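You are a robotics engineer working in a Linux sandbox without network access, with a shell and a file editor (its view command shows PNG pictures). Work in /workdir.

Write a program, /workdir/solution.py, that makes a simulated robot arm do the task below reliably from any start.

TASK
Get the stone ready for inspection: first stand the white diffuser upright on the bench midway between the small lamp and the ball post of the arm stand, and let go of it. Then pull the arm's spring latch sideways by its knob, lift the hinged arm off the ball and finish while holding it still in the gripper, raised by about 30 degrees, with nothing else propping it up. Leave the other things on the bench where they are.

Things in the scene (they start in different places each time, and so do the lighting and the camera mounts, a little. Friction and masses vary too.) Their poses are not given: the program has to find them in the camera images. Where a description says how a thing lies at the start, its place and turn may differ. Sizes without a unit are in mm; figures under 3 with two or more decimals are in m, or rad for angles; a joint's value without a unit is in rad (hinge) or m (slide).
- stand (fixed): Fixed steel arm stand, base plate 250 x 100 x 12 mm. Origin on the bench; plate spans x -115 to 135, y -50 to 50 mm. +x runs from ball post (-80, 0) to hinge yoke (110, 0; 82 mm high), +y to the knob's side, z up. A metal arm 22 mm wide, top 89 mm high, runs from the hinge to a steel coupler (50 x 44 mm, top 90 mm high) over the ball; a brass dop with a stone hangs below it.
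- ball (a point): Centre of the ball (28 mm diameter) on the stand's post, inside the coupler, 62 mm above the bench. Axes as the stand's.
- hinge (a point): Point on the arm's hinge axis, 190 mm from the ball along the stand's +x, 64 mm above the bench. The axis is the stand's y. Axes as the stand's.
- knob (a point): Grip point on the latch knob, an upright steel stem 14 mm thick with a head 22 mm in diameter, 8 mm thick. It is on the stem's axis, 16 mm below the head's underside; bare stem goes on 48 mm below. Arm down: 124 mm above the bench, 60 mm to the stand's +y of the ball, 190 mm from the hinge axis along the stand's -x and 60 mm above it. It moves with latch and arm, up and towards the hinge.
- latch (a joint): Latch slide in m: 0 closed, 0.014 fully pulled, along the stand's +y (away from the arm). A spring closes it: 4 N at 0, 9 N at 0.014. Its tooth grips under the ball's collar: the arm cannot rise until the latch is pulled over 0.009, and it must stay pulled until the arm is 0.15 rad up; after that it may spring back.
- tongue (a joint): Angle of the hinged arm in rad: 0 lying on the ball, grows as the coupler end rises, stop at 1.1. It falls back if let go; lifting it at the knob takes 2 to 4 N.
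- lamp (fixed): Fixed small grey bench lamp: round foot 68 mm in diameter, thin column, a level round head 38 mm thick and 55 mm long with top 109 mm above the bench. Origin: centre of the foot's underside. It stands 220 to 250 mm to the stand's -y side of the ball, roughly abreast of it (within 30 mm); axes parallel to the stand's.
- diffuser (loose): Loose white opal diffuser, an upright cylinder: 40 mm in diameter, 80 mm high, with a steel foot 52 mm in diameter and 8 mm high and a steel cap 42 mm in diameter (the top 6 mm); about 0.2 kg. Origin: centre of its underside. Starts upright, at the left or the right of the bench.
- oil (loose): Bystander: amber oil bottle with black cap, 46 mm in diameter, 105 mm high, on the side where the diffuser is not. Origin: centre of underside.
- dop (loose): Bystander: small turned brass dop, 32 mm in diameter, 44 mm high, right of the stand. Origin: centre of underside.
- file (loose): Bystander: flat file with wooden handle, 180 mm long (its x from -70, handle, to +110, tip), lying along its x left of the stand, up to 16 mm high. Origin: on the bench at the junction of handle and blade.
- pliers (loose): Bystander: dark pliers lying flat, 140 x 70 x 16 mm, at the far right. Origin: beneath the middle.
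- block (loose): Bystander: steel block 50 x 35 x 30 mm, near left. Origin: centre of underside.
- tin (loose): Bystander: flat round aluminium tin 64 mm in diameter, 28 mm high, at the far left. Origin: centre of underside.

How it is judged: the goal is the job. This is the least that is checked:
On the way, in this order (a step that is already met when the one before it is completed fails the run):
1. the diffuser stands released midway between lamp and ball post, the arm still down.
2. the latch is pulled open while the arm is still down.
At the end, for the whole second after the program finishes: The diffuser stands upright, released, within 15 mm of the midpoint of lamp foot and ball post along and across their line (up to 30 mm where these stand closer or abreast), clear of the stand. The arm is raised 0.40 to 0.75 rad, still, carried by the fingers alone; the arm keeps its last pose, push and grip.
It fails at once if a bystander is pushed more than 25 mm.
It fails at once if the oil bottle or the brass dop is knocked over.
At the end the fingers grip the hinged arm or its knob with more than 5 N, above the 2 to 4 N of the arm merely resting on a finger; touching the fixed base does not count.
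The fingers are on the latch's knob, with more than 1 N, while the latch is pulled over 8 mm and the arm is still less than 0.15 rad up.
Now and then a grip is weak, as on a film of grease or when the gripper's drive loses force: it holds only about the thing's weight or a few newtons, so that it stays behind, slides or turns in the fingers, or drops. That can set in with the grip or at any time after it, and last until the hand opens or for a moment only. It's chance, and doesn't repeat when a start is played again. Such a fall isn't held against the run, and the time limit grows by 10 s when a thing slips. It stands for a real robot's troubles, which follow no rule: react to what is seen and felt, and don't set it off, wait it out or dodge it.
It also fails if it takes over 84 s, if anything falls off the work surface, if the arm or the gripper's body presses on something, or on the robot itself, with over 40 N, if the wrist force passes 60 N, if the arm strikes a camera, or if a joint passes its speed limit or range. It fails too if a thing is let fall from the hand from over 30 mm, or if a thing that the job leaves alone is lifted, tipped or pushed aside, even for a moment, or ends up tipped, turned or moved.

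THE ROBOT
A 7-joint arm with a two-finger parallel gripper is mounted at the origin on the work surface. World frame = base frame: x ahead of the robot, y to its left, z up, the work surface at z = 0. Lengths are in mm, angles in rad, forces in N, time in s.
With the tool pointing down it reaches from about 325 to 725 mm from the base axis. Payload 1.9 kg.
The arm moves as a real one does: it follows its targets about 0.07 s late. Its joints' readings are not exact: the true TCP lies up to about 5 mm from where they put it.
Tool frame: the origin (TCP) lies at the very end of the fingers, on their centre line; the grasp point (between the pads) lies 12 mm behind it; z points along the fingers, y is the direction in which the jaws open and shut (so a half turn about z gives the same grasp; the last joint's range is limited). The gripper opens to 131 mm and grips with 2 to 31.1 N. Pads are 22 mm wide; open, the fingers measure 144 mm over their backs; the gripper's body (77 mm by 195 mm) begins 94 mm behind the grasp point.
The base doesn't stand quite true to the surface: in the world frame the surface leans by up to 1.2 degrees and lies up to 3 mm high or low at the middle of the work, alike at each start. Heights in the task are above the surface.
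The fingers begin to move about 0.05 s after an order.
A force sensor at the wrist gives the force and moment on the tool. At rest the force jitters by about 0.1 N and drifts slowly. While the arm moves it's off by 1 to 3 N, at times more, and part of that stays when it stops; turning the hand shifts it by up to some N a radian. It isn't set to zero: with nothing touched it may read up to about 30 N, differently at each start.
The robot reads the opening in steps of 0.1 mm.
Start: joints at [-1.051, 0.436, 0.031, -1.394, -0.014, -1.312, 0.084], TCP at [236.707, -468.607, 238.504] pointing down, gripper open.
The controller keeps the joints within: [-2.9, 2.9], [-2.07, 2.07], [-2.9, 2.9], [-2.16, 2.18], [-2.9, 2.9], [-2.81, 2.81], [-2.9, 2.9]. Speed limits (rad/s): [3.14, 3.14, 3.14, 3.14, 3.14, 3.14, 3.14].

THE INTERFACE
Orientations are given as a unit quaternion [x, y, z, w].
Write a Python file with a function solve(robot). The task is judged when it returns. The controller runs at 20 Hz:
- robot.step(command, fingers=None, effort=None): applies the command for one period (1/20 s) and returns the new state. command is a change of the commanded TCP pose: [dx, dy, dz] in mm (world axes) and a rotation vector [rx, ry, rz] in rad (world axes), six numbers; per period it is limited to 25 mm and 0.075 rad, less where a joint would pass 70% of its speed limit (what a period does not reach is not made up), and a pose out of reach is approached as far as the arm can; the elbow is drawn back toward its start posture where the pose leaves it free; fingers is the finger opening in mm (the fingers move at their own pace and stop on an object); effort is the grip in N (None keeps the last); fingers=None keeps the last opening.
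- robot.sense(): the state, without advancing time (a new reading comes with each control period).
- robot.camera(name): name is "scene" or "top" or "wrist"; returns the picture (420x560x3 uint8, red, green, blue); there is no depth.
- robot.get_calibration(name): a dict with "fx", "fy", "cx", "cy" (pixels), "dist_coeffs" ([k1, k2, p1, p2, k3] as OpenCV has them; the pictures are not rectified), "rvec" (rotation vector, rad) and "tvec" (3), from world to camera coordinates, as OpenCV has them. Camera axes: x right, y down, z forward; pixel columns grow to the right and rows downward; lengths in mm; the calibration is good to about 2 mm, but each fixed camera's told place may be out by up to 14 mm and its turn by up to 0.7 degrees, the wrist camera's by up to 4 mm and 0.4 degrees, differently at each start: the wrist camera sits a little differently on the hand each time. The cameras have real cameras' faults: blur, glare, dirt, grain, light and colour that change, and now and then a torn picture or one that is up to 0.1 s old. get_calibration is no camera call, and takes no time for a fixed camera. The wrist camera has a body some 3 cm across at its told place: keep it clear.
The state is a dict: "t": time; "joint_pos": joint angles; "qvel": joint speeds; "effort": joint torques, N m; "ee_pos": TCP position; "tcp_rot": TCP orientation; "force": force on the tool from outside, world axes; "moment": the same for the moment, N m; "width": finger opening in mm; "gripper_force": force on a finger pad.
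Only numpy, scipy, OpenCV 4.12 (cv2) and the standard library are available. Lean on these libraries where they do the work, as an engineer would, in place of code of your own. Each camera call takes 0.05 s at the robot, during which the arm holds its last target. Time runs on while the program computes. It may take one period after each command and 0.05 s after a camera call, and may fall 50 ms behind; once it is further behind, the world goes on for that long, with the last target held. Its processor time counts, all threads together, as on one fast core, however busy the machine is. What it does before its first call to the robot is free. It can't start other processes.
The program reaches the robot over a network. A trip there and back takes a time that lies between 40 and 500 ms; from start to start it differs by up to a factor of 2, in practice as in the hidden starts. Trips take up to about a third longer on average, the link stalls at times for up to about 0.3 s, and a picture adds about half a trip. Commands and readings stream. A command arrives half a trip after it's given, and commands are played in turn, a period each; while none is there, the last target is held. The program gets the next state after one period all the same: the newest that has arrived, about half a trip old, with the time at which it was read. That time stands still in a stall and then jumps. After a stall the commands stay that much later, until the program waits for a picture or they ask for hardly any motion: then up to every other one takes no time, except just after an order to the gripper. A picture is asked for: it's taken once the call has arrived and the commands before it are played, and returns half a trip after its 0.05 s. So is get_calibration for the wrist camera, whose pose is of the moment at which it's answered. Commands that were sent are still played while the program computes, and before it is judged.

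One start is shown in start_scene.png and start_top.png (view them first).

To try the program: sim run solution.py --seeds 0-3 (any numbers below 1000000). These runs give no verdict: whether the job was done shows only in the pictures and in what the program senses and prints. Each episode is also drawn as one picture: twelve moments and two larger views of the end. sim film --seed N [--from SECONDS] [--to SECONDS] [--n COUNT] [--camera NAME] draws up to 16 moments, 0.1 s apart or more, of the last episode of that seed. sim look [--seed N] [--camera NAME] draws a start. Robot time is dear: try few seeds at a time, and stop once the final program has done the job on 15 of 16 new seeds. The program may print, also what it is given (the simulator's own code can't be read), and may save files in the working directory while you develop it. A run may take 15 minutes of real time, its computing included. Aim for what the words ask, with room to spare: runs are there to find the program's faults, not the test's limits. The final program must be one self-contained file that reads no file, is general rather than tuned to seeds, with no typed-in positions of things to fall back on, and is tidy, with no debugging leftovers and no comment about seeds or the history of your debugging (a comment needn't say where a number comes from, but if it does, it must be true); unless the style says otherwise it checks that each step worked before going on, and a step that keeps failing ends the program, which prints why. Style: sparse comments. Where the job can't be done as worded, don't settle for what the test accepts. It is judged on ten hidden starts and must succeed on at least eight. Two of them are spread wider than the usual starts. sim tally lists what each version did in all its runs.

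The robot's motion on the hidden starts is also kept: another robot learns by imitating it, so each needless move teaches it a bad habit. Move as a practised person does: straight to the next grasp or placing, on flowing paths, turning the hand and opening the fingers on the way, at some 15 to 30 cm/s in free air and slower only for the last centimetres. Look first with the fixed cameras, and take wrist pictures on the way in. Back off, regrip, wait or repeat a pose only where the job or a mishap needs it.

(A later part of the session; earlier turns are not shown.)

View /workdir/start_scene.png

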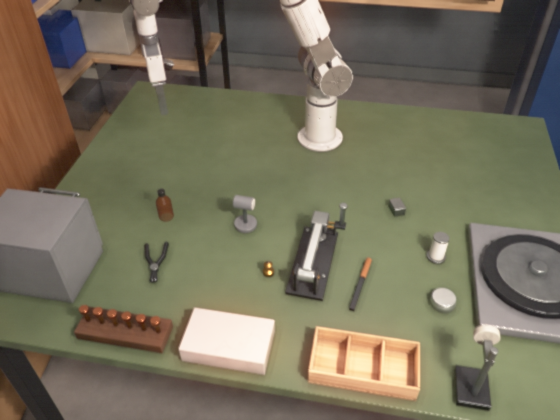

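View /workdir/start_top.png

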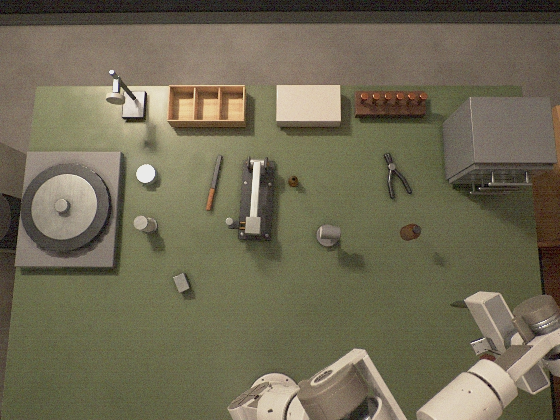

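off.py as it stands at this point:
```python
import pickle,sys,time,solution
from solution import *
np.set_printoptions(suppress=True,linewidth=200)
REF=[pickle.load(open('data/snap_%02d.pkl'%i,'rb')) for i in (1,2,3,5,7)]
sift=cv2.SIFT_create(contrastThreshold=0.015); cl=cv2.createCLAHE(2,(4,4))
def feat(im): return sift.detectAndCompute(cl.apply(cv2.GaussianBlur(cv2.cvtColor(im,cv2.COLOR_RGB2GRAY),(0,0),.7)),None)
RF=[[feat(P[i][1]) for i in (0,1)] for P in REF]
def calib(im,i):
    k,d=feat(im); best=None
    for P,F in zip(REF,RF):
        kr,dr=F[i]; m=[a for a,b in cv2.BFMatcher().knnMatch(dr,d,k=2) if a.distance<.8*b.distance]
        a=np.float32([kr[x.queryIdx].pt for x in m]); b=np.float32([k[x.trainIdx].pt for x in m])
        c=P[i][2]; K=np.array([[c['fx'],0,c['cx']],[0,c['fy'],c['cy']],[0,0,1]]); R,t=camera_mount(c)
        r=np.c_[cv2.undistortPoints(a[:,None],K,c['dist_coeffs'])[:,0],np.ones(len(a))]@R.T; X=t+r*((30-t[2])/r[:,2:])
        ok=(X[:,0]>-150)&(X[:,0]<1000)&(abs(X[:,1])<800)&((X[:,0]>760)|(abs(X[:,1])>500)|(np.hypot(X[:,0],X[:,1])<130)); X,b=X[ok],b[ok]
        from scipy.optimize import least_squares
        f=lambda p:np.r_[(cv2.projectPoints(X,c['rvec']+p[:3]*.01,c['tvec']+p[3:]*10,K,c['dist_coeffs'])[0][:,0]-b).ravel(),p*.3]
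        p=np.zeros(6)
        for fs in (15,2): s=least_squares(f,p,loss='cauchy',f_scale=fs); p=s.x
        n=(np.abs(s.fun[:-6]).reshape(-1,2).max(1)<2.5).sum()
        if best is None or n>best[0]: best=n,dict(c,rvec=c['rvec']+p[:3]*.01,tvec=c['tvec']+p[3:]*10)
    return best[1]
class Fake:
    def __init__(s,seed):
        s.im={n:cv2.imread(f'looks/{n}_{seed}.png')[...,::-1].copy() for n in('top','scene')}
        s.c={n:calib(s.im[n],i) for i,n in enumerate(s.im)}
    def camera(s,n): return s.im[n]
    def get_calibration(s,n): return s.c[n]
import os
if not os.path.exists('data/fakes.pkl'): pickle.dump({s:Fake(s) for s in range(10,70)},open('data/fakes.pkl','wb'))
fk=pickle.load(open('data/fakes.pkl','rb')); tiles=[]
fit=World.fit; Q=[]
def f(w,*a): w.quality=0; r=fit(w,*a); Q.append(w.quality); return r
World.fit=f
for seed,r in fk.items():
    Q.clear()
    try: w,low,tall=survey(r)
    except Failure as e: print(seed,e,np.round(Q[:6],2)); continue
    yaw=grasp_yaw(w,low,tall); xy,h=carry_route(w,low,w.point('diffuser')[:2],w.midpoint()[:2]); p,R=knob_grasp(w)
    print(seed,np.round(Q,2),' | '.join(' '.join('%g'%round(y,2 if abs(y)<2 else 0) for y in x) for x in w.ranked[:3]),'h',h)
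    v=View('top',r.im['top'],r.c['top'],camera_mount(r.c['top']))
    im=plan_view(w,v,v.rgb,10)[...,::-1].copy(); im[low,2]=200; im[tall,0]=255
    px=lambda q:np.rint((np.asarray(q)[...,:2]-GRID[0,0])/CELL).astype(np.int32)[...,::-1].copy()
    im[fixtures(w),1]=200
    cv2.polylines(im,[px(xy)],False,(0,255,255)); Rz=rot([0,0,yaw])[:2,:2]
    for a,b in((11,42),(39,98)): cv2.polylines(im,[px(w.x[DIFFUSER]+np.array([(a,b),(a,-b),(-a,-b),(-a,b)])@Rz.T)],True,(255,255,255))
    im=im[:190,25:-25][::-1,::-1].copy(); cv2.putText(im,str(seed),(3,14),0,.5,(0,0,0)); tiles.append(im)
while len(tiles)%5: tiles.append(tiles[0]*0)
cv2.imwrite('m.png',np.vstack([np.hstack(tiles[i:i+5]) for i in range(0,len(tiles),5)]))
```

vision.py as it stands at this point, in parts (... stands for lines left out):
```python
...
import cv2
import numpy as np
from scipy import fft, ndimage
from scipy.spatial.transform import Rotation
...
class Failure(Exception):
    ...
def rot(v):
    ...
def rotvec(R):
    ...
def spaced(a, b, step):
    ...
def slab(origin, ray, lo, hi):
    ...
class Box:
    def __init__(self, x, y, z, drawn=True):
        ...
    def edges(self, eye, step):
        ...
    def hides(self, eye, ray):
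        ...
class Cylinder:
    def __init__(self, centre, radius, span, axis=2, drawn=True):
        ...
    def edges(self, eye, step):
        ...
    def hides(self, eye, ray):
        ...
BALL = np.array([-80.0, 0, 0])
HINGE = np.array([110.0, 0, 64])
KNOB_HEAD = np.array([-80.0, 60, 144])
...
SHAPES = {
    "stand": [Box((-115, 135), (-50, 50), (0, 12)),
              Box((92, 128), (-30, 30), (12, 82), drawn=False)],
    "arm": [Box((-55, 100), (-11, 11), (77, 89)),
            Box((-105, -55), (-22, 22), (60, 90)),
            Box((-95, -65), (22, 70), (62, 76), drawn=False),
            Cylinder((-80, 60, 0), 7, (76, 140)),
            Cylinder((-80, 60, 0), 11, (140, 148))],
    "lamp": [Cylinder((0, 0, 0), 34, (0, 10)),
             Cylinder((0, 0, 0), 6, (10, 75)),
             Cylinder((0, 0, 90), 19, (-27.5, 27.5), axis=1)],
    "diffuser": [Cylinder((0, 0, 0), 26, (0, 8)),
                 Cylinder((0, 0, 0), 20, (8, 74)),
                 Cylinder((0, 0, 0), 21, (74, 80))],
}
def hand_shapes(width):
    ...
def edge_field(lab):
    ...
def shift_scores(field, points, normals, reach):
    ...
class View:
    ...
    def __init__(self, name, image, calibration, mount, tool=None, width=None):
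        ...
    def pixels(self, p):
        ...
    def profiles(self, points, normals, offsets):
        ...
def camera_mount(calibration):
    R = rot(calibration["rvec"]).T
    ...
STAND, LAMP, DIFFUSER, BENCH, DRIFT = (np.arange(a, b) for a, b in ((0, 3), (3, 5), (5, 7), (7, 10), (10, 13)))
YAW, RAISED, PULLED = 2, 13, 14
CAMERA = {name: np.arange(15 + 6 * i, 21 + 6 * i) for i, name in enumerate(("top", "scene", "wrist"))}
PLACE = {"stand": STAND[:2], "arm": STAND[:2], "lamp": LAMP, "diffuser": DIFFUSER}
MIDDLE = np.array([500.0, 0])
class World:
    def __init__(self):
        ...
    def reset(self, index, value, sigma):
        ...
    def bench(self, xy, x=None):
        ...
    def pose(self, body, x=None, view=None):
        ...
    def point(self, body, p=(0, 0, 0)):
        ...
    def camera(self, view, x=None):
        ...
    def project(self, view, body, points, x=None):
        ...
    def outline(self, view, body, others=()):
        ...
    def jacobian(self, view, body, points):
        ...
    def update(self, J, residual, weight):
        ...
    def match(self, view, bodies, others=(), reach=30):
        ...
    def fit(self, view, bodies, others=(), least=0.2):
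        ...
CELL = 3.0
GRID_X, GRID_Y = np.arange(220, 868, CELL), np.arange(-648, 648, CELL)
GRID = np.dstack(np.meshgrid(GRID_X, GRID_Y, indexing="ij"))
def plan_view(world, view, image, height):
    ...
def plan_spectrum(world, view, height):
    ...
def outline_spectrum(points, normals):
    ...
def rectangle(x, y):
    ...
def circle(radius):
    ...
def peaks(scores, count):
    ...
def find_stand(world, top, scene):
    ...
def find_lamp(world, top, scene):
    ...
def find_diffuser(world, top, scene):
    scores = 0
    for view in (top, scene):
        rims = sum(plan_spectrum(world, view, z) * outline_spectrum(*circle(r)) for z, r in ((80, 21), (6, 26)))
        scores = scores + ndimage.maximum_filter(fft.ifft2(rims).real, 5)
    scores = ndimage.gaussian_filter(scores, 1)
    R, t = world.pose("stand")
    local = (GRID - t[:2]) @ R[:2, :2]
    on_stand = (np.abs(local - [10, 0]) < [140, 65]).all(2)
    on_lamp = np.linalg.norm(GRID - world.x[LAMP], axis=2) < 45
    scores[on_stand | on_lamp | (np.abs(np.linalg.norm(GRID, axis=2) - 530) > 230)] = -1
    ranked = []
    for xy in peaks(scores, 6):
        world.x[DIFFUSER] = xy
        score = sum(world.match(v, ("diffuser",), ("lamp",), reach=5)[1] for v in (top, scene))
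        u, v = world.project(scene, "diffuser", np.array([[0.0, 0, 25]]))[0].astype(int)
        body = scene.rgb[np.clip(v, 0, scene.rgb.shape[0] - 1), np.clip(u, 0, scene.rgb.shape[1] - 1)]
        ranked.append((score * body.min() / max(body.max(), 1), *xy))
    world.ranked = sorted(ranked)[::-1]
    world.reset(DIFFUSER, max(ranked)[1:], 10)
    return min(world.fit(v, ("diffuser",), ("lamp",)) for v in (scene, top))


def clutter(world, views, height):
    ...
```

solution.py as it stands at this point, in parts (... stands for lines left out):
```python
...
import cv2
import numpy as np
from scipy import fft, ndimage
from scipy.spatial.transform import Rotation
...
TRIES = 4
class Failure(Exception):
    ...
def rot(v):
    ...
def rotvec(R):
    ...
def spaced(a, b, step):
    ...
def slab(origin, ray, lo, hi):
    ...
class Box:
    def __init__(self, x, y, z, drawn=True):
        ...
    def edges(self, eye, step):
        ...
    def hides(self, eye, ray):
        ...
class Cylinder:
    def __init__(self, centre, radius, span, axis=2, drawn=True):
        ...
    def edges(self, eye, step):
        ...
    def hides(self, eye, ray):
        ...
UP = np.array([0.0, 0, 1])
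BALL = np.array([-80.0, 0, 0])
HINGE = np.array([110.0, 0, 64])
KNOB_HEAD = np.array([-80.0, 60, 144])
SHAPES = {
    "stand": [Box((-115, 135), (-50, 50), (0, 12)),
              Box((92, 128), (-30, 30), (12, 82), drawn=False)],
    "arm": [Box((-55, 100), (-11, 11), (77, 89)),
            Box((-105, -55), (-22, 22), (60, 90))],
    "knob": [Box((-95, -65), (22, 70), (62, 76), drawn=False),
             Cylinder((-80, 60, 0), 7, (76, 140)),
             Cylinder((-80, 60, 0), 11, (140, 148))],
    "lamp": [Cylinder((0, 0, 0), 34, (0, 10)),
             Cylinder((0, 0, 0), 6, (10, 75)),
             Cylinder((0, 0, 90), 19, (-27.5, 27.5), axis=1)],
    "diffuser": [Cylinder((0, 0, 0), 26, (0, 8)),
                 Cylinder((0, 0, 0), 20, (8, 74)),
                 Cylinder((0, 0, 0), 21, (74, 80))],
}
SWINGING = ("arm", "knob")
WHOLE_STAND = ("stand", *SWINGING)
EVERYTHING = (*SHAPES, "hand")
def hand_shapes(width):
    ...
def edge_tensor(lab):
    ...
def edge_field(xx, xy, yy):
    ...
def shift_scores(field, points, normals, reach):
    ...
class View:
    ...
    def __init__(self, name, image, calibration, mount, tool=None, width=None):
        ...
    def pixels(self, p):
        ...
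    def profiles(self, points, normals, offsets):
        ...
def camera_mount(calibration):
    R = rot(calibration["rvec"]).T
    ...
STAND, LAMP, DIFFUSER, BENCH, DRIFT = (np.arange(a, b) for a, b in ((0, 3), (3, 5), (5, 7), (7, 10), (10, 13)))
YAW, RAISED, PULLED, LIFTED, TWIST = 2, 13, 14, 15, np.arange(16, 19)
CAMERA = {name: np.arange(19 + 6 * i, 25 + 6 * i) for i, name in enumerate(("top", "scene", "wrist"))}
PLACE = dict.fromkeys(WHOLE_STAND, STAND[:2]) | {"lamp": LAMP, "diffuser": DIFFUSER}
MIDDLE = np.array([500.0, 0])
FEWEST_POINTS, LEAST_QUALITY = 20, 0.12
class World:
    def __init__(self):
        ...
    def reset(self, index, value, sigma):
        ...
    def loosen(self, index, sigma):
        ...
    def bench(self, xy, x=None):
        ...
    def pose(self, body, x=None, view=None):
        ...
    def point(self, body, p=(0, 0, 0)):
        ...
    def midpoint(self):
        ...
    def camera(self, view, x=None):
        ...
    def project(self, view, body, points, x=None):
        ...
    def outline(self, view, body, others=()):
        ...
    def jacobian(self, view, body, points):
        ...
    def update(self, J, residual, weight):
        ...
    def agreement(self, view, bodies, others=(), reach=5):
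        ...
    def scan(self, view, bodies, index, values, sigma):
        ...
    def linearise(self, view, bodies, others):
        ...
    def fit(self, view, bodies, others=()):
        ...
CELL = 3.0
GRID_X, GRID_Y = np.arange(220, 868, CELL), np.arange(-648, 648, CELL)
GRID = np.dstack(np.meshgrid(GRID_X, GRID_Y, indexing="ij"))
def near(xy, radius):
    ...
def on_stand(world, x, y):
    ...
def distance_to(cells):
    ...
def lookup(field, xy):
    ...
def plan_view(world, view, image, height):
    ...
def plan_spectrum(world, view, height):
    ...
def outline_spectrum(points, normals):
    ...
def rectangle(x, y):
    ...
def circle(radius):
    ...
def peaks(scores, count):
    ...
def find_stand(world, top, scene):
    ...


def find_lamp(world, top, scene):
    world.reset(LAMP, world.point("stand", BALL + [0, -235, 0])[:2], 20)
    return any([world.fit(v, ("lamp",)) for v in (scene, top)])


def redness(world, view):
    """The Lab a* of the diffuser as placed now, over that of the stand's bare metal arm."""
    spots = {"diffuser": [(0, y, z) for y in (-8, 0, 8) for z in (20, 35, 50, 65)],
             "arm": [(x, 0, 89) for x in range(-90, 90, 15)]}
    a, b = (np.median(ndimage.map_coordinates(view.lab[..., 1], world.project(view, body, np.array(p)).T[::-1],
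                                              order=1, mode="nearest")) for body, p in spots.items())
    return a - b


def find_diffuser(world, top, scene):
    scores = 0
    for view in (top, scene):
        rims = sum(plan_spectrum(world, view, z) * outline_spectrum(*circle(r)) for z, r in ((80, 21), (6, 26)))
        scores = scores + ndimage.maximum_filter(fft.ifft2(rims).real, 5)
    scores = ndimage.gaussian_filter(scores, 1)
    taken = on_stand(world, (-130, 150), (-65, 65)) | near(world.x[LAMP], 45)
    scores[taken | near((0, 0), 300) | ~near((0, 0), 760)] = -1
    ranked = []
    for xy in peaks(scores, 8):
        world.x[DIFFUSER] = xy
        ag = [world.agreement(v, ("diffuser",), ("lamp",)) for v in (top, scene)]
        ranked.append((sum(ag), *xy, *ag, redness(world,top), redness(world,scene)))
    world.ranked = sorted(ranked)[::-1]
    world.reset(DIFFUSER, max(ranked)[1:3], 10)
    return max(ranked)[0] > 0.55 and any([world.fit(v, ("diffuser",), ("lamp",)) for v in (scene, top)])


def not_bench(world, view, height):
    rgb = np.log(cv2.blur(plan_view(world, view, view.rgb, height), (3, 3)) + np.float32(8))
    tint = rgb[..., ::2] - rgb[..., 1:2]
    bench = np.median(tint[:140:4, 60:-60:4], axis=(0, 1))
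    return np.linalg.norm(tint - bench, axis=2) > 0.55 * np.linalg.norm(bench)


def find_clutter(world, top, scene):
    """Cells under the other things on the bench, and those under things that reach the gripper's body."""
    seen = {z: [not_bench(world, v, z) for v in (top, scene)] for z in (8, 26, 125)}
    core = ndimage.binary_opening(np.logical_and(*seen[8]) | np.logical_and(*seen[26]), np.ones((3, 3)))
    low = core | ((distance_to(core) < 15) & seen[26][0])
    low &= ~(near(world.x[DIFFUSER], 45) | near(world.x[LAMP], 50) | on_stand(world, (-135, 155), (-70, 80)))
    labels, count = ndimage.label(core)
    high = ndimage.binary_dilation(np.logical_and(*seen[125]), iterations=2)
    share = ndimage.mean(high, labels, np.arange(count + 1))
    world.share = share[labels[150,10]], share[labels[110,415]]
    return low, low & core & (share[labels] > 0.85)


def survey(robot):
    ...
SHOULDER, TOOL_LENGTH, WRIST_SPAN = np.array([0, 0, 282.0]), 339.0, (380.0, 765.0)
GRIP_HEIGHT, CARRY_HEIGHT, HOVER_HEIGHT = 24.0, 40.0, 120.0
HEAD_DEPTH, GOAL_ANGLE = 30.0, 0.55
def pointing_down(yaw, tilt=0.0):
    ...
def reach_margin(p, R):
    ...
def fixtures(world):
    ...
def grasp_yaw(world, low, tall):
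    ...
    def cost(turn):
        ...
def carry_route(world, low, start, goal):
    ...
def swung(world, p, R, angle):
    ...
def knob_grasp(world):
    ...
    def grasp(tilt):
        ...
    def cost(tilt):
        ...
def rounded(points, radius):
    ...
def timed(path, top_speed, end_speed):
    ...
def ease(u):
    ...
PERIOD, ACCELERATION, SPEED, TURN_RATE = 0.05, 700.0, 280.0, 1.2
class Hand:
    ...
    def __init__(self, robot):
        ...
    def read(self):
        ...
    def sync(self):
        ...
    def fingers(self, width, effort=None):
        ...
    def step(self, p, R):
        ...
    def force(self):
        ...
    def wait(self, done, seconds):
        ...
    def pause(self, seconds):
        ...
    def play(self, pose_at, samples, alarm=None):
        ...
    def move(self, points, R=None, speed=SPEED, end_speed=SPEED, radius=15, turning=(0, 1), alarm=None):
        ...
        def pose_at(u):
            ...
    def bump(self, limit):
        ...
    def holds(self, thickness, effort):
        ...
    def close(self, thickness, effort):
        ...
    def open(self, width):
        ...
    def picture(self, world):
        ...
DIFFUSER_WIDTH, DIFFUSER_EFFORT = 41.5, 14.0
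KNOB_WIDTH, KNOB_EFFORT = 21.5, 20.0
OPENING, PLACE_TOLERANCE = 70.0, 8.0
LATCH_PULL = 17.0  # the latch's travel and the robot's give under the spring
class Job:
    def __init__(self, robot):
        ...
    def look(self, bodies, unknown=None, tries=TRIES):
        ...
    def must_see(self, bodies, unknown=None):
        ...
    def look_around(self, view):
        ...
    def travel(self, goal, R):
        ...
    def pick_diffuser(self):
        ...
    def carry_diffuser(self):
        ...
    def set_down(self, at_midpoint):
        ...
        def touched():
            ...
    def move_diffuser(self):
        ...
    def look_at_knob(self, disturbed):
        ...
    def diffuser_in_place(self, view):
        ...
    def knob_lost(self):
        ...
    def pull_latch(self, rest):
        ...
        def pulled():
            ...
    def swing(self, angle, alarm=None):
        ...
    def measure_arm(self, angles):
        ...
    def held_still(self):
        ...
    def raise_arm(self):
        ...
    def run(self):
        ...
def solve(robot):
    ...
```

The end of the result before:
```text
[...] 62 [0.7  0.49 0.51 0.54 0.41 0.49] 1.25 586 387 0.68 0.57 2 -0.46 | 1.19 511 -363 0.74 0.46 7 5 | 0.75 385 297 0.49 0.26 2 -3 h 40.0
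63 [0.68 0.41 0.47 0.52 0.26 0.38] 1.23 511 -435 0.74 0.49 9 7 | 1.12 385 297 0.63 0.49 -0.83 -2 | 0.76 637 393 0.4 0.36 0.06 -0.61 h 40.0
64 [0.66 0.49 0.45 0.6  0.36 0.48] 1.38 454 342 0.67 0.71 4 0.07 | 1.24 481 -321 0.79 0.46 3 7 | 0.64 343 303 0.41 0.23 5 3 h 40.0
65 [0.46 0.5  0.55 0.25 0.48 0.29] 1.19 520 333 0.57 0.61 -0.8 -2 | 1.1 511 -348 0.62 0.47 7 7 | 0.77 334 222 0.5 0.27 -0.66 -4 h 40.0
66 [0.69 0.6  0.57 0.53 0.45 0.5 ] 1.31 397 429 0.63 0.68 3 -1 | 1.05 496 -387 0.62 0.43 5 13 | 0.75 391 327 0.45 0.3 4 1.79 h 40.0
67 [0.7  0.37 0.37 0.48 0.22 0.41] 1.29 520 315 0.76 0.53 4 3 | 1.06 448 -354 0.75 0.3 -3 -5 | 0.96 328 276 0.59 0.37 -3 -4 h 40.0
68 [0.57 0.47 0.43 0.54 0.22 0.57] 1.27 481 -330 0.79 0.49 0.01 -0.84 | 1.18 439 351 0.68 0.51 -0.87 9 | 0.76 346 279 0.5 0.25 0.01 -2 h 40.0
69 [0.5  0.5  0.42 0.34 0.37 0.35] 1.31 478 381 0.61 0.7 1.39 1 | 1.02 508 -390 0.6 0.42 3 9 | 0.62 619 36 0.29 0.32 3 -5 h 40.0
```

```bash
cd /workdir; python3 - <<'E'
s=open('solution.py').read()
a=s.index("def redness");b=s.index("def find_diffuser")
s=s[:a]+'''def amber(world, view):
    """How much redder than the bare metal arm the picture is where the diffuser is supposed."""
    def redness(body, points):
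        at = world.project(view, body, np.array(points, float))[None].astype(np.float32)
        r, g, b = np.log(cv2.remap(view.rgb, at, None, cv2.INTER_LINEAR)[0].T + 5.0)
        return np.median(r - (g + b) / 2)

    return (redness("diffuser", [(0, y, z) for y in (-8, 0, 8) for z in (20, 35, 50, 65)])
            - redness("arm", [(x, 0, 89) for x in range(-90, 90, 15)]))


'''+s[b:]
s=s.replace('''        ranked.append((sum(ag), *xy, *ag, redness(world,top), redness(world,scene)))''','''        am = [amber(world, v) for v in (top, scene)]
        ranked.append((sum(ag)-sum(np.maximum(am,0)), *xy, *am))''')
open('solution.py','w').write(s)
E
sed -i 's/w.ranked\[:3\])/w.ranked[:2]+[max(w.ranked,key=lambda r:r[3]+r[4])])/' off.py
OMP_NUM_THREADS=1 python3 off.py | cut -d']' -f2
```

View /workdir/m.png

```text
 1.3 400 -279 -0.01 0.03 | 0.78 394 261 -0.02 0.02 | 0.67 466 378 0.19 0.4 h 40.0
 1.41 490 -387 -0.01 0.01 | 0.68 628 414 -0.03 0 | 0.62 517 378 -0.01 0.57 h 40.0
 1.45 457 -246 -0.01 0.01 | 0.68 652 390 -0.04 0.01 | 0.38 508 435 0.29 0.52 h 40.0
 1.12 403 420 -0 0.02 | 0.73 310 270 0.01 0.04 | 0.4 547 -387 0.22 0.48 h 40.0
 1.14 496 420 0 0.03 | 0.79 652 390 -0.01 0 | 0.02 481 -372 0.31 0.63 h 40.0
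 1.36 478 -291 0.01 0 | 0.82 631 384 -0.02 -0.01 | 0.79 484 366 0.16 0.32 h 40.0
 0.99 550 423 -0.01 0 | 0.72 343 276 -0 -0 | 0.54 511 -381 0.37 0.21 h 40.0
 1.28 433 -345 0.01 0.05 | 0.92 373 273 0.02 0.03 | 0.06 595 -15 0.49 0.07 h 40.0
 1.42 412 -435 -0 0.03 | 0.85 379 300 -0.01 0.03 | 0.52 514 420 0.19 0.49 h 40.0
 1.27 589 -372 0.01 0.02 | 0.73 337 258 0.01 0.05 | 0.68 505 378 0.13 0.41 h 40.0
 1.22 475 432 0.05 0 | 0.68 631 423 0.05 -0 | 0.09 514 -414 0.41 0.66 h 40.0
 1.14 547 360 -0.06 -0 | 0.84 376 303 -0.05 0.01 | 0.59 484 -420 0.38 0.08 h 40.0
 1.27 469 282 0.02 0.07 | 0.68 640 399 -0.01 -0 | 0.3 529 -426 0.37 0.52 h 40.0
 1.35 496 -417 0 0.02 | 0.9 376 321 -0.04 0.01 | 0.57 469 435 0.2 0.46 h 40.0
 1.28 442 291 -0.01 0.03 | 0.86 361 348 -0.05 0.02 | 0.36 454 -372 0.38 0.45 h 40.0
 1.18 523 321 0 0.04 | 0.79 391 234 0.01 0.04 | 0.64 520 -384 0.23 0.26 h 40.0
 1.49 415 -453 -0.01 0.02 | 0.89 379 300 -0.01 0.01 | 0.51 502 384 0.16 0.57 h 40.0
 1.21 526 -357 -0.02 0.06 | 0.8 316 303 -0.03 0.02 | 0.65 523 399 0.2 0.41 h 40.0
 1.06 418 333 0.01 0.02 | 0.71 604 420 -0.01 -0.01 | 0.22 439 -354 0.37 0.62 h 40.0
 1.22 469 288 -0.05 0.01 | 0.76 580 426 -0.14 0.01 | 0.73 508 -378 0.37 0.09 h 40.0
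 1.23 493 339 0.01 0.01 | 0.83 628 408 -0.02 0.01 | 0.34 508 -348 0.35 0.52 h 40.0
 1.34 457 -396 0.01 -0.01 | 0.81 631 417 -0.03 -0 | 0.68 532 405 0.12 0.41 h 40.0
 1.35 607 -282 -0.01 0.03 | 0.88 322 246 -0.01 0.01 | 0.69 523 396 0.01 0.49 h 40.0
 1.21 520 405 -0.01 -0 | 0.88 376 315 -0.03 0 | 0.39 502 -369 0.4 0.49 h 175.0
 1.16 550 -288 0.02 0.04 | 0.77 334 282 -0.01 0.04 | 0.48 463 348 0.24 0.52 h 40.0
 1.32 550 -432 0.02 0.04 | 0.75 322 336 0 0.03 | 0.54 511 360 0.18 0.47 h 40.0
 1.3 538 348 -0.02 0.03 | 0.92 331 303 -0.01 0.01 | 0.23 511 -354 0.41 0.57 h 40.0
 1.21 499 387 -0 0.04 | 0.98 331 282 -0.01 0.02 | 0.33 475 -357 0.34 0.59 h 40.0
 1.36 430 -273 0 0.01 | 0.8 637 414 -0.03 0 | 0.59 469 363 0.26 0.36 h 40.0
 1.15 559 345 0.03 0.02 | 0.84 373 264 0.02 -0.01 | 0.5 484 -336 0.33 0.36 h 40.0
 1.37 493 -333 -0 0.01 | 1 334 252 -0.01 0.01 | 0.78 505 399 0.29 0.25 h 40.0
 1.31 529 282 -0.02 0.02 | 0.75 325 333 -0.06 0.01 | 0.18 559 -420 0.32 0.7 h 40.0
 1.26 487 285 -0.01 -0.01 | 0.88 343 324 -0.01 -0.01 | 0.28 529 -423 0.33 0.53 h 40.0
 1.34 397 -324 -0.01 0.03 | 0.83 322 237 -0.02 0.01 | 0.68 532 435 0.18 0.34 h 40.0
 1.13 577 342 0.01 0.02 | 0.71 514 -351 0.26 0.15 | 0.71 514 -351 0.26 0.15 h 60.0
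 0.97 475 429 0.03 0.07 | 0.72 349 303 -0.01 0.01 | 0.14 508 -339 0.46 0.59 h 40.0
 1.41 388 -396 0.01 0.02 | 0.81 361 282 0.01 0.03 | 0.38 493 405 0.22 0.62 h 40.0
 1.29 400 -354 -0.04 -0.01 | 0.81 511 378 0.12 0.3 | 0.81 511 378 0.12 0.3 h 40.0
 1.1 424 -387 0.04 0.05 | 0.7 334 324 -0.03 0.02 | -0.01 583 -87 0.47 0.1 h 40.0
 1.21 370 -318 0.02 -0.01 | 0.81 634 417 -0.03 -0.01 | 0.59 508 372 0.17 0.42 h 40.0
 1.17 370 381 -0.01 0.02 | 0.79 367 315 0.01 -0 | 0.21 538 -339 0.41 0.55 h 40.0
 0.99 415 294 -0.04 0.05 | 0.7 328 300 -0.04 0.02 | 0.18 472 -369 0.42 0.54 h 40.0
 1.44 538 -390 -0.02 0 | 0.82 367 330 -0.06 -0.01 | 0.68 511 435 0.19 0.35 h 40.0
 1.26 442 -258 0.02 0.01 | 0.8 316 264 0.02 0.05 | 0.49 487 399 0.2 0.56 h 40.0
 1.39 577 -369 0.01 0.03 | 0.8 295 258 -0.01 0.04 | 0.55 496 423 0.22 0.4 h 40.0
 1.28 565 306 -0.01 0.01 | 0.65 385 300 -0 0.01 | 0.59 499 -393 0.25 0.35 h 40.0
 1.16 460 267 -0.02 0.05 | 0.76 661 375 -0.02 0.04 | 0.73 469 -372 0.33 0.14 h 40.0
 1.48 460 -330 -0.01 -0 | 0.81 655 384 -0.01 -0 | 0.49 460 399 0.15 0.62 h 40.0
 1.41 541 -261 0.01 0.03 | 0.79 337 300 0.01 0.04 | 0.6 544 375 0.13 0.5 h 40.0
 1.3 421 -438 0.02 0.03 | 0.8 499 363 0.09 0.33 | 0.8 499 363 0.09 0.33 h 40.0
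 1.29 592 369 -0.03 0 | 0.85 667 360 -0.03 -0.01 | 0.6 541 -399 0.28 0.36 h 40.0
 1.27 478 408 0.03 0.03 | 0.74 601 414 0 0.01 | 0.61 445 -309 0.3 0.38 h 40.0
 1.18 586 387 0.01 0.06 | 0.72 385 297 -0 0.02 | 0.42 511 -363 0.34 0.43 h 40.0
 1.07 385 297 -0 0.05 | 0.76 637 393 -0 -0.02 | 0.03 511 -435 0.48 0.72 h 40.0
 1.31 454 342 0.03 0.04 | 0.7 481 -321 0.22 0.32 | 0.7 481 -321 0.22 0.32 h 40.0
 1.12 520 333 -0.04 0.07 | 0.77 334 222 -0.03 0 | 0.22 511 -348 0.45 0.43 h 40.0
 1.25 397 429 0.01 0.05 | 0.7 391 327 0.02 0.03 | 0.22 496 -387 0.33 0.5 h 40.0
 1.05 448 -354 -0.02 0.01 | 0.96 328 276 -0.02 -0 | 0.64 520 315 0.38 0.26 h 40.0
 1.27 481 -330 -0 0.01 | 0.75 346 279 -0.02 0.01 | 0.66 439 351 0.06 0.46 h 40.0
 1.31 478 381 -0.03 -0.01 | 0.58 652 390 -0.01 0.01 | 0.29 508 -390 0.33 0.4 h 40.0
```

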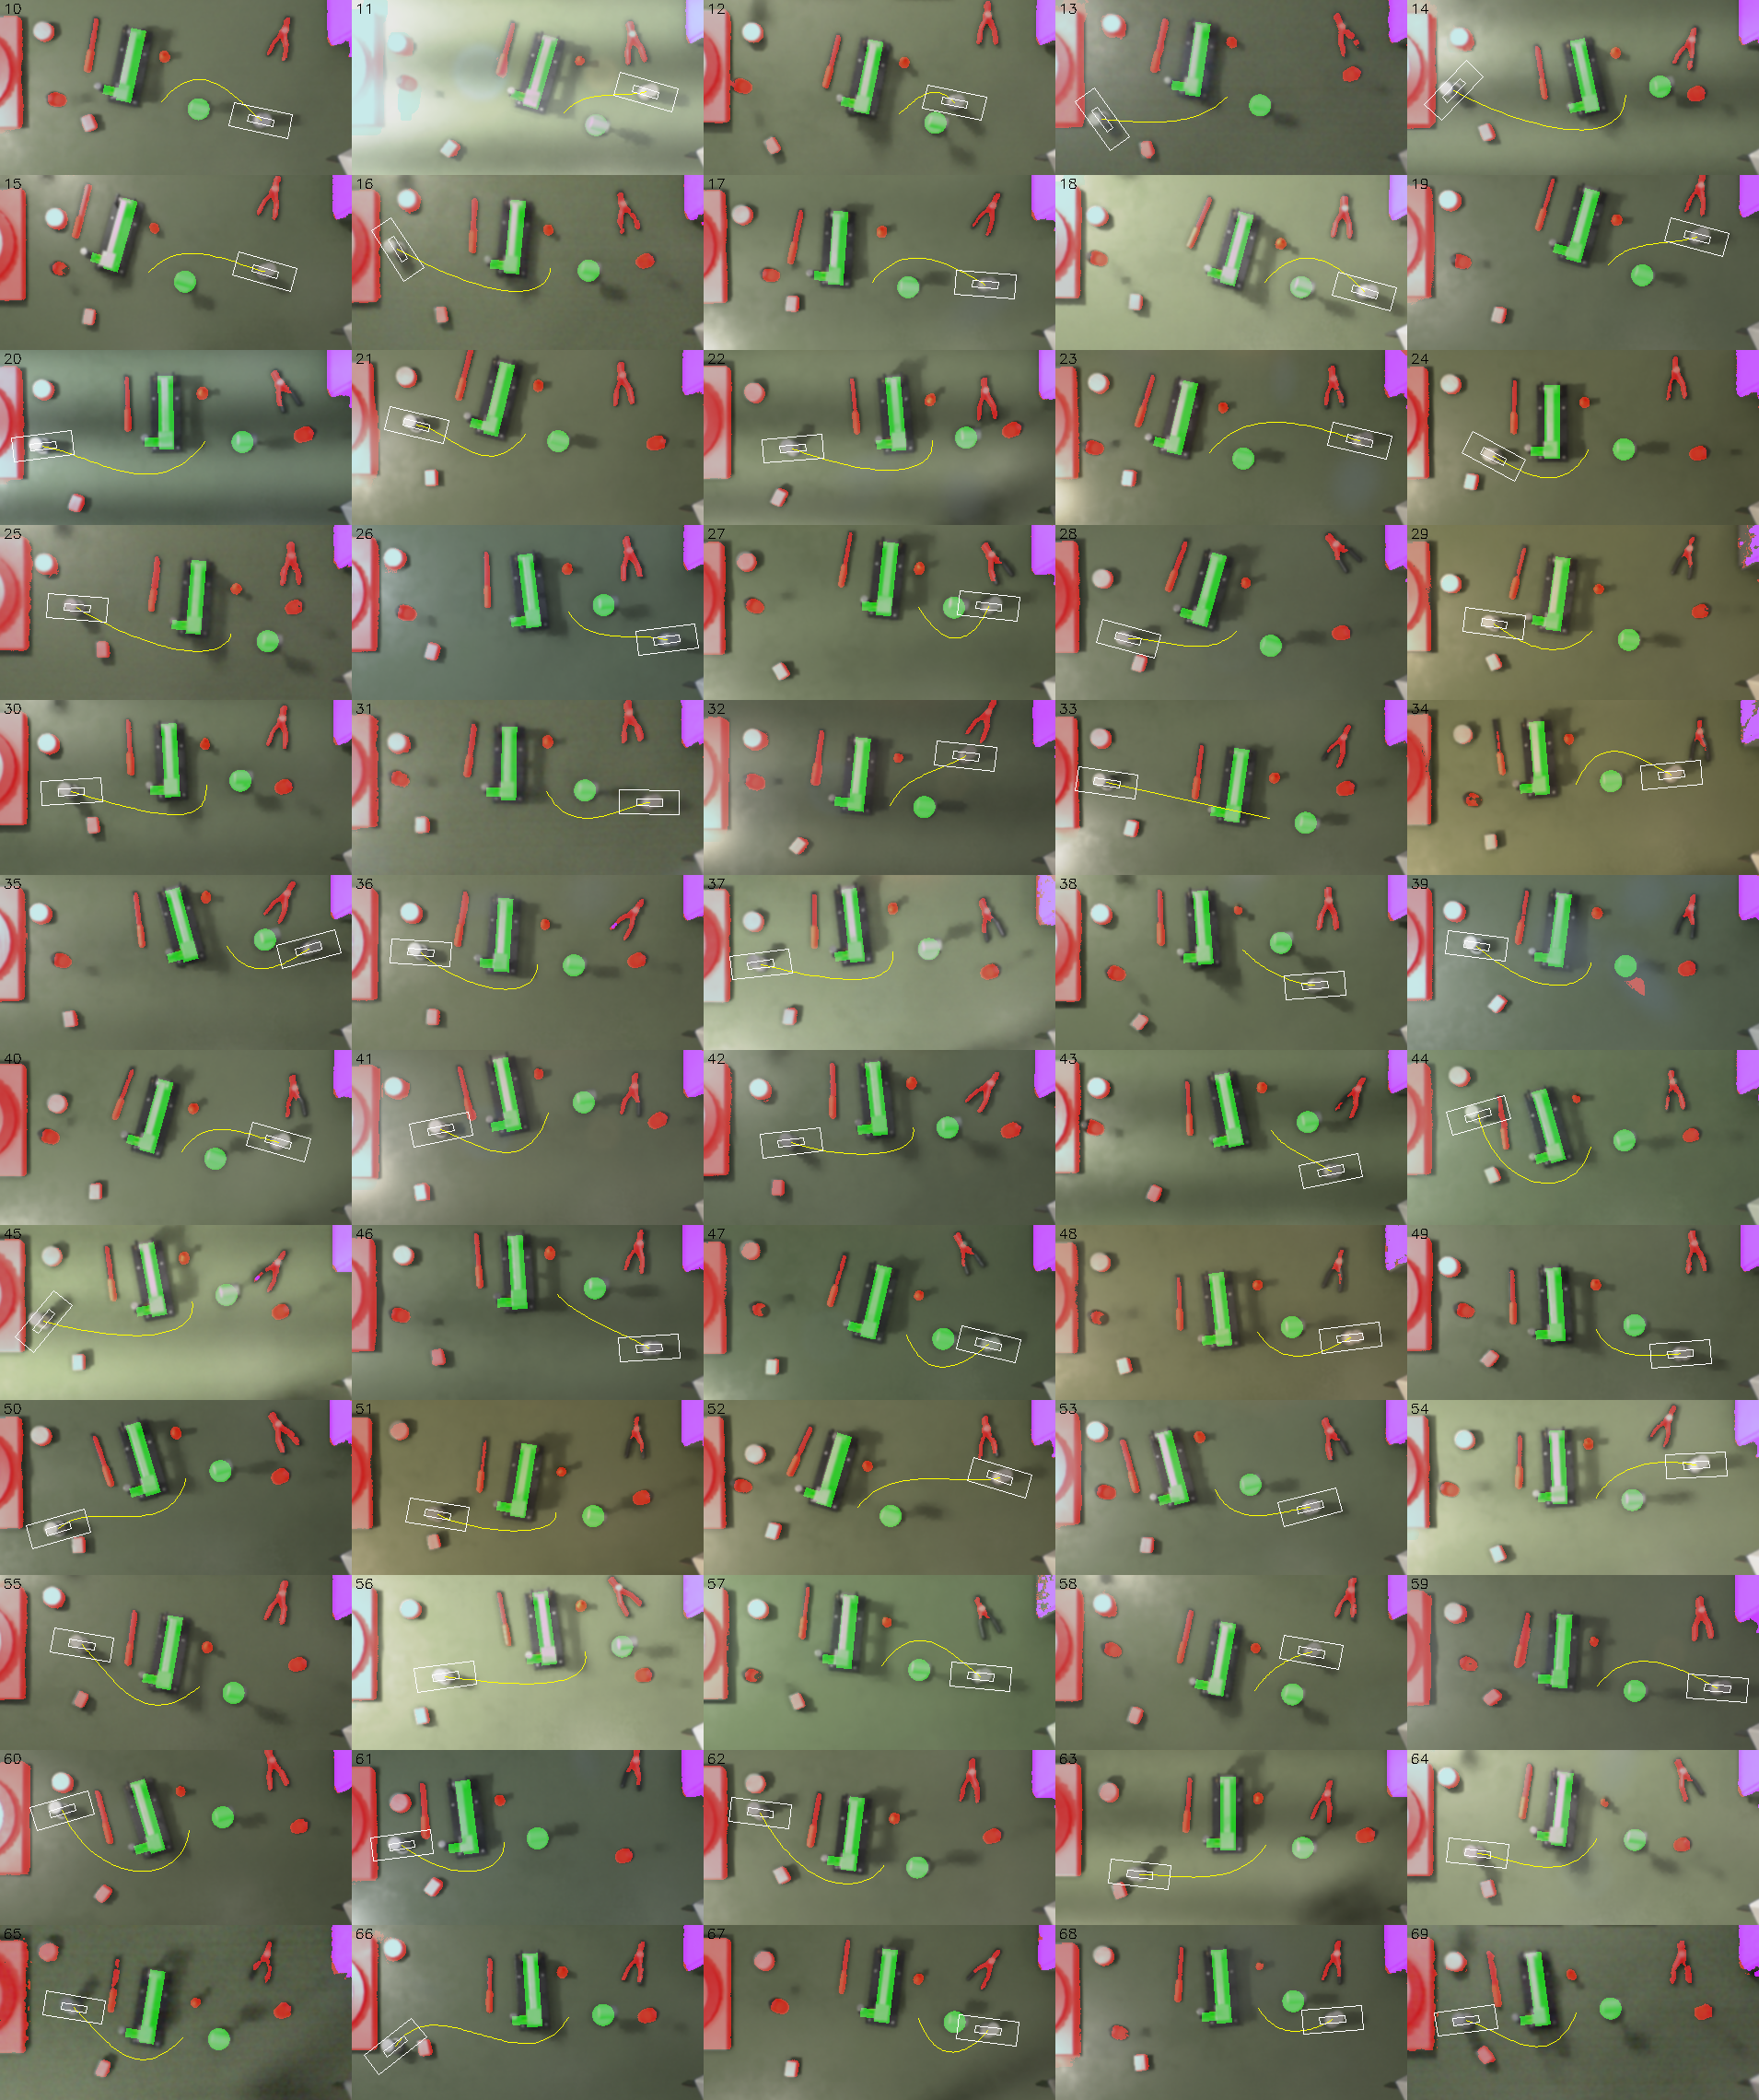

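```bash
cd /workdir; python3 - <<'E'
s=open('solution.py').read()
def rep(a,b):
    global s
    assert a in s,a
    s=s.replace(a,b)
a=s.index("def amber");b=s.index("def find_diffuser")
s=s[:a]+'''def tint(rgb):
    logs = np.log(rgb + np.float32(8))
    return logs[..., ::2] - logs[..., 1:2]


def colourfulness(world, view):
    """How far from the bare metal arm's grey the picture is where the diffuser is supposed."""
    def tints(body, points):
        at = world.project(view, body, np.array(points, float))[None].astype(np.float32)
        return tint(cv2.remap(view.rgb, at, None, cv2.INTER_LINEAR)[0])

    grey = np.median(tints("arm", [(x, 0, 89) for x in range(-90, 90, 15)]), axis=0)
    side = tints("diffuser", [(0, y, z) for y in (-8, 0, 8) for z in range(5, 80, 12)])
    return np.linalg.norm(side - grey, axis=1).mean()


'''+s[b:]
rep('''        ag = [world.agreement(v, ("diffuser",), ("lamp",)) for v in (top, scene)]
        am = [amber(world, v) for v in (top, scene)]
        ranked.append((sum(ag)-sum(np.maximum(am,0)), *xy, *am))''','''        score = sum(world.agreement(v, ("diffuser",), ("lamp",)) - 1.5 * colourfulness(world, v) for v in (top, scene))
        ranked.append((score, *xy))''')
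rep("max(ranked)[1:3]","max(ranked)[1:]")
rep('''    rgb = np.log(cv2.blur(plan_view(world, view, view.rgb, height), (3, 3)) + np.float32(8))
    tint = rgb[..., ::2] - rgb[..., 1:2]
    bench = np.median(tint[:140:4, 60:-60:4], axis=(0, 1))
    return np.linalg.norm(tint - bench, axis=2)''','''    tints = tint(cv2.blur(plan_view(world, view, view.rgb, height), (3, 3)))
    bench = np.median(tints[:140:4, 60:-60:4], axis=(0, 1))
    return np.linalg.norm(tints - bench, axis=2)''')
rep("    world.share = share[labels[150,10]], share[labels[110,415]]\n","")
open('solution.py','w').write(s)
E
sed -i 's/w.ranked\[:2\]+\[max(w.ranked,key=lambda r:r\[3\]+r\[4\])\])/w.ranked[:2])/' off.py
OMP_NUM_THREADS=1 python3 off.py | cut -d']' -f2 | awk '{printf "%s %s %s/%.2f   ", $1,$2,$3,$1-$5} NR%4==0{print ""}'
```

```text
1.2 400 -279/0.73   1.32 490 -387/0.85   1.41 457 -246/0.98   1.06 403 420/0.52   
1.07 496 420/0.46   1.3 478 -291/0.69   0.86 550 423/0.37   1.18 433 -345/0.44   
1.35 412 -435/0.68   1.16 589 -372/0.69   1.12 475 432/0.66   0.97 547 360/0.33   
1.18 469 282/0.55   1.23 496 -417/0.59   1.18 442 291/0.62   1.06 523 321/0.44   
1.44 415 -453/0.73   1.1 526 -357/0.66   0.92 418 333/0.38   1.07 469 288/0.42   
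1.16 493 339/0.53   1.25 457 -396/0.64   1.24 607 -282/0.71   0.98 520 405/0.39   
1.11 550 -288/0.52   1.25 550 -432/0.73   1.21 538 348/0.53   1.1 499 387/0.32   
1.31 430 -273/0.75   0.99 559 345/0.45   1.24 493 -333/0.46   1.18 529 282/0.74   
1.19 487 285/0.51   1.25 397 -324/0.64   1.04 577 342/0.41   0.81 475 429/0.25   
1.3 388 -396/0.72   1.11 400 -354/0.51   1.06 424 -387/0.55   1.14 370 -318/0.55   
1.09 370 381/0.61   0.89 415 294/0.36   1.33 538 -390/0.82   1.21 442 -258/0.56   
1.37 577 -369/0.84   1.11 565 306/0.69   1.05 460 267/0.44   1.42 460 -330/0.89   
1.39 541 -261/0.77   1.25 421 -438/0.58   1.13 592 369/0.43   1.17 478 408/0.58   
1.09 586 387/0.64   0.93 385 297/0.29   1.23 454 342/0.65   0.98 520 333/0.45   
1.14 397 429/0.63   0.83 448 -354/0.15   1.2 481 -330/0.71   1.19 478 381/0.85
```

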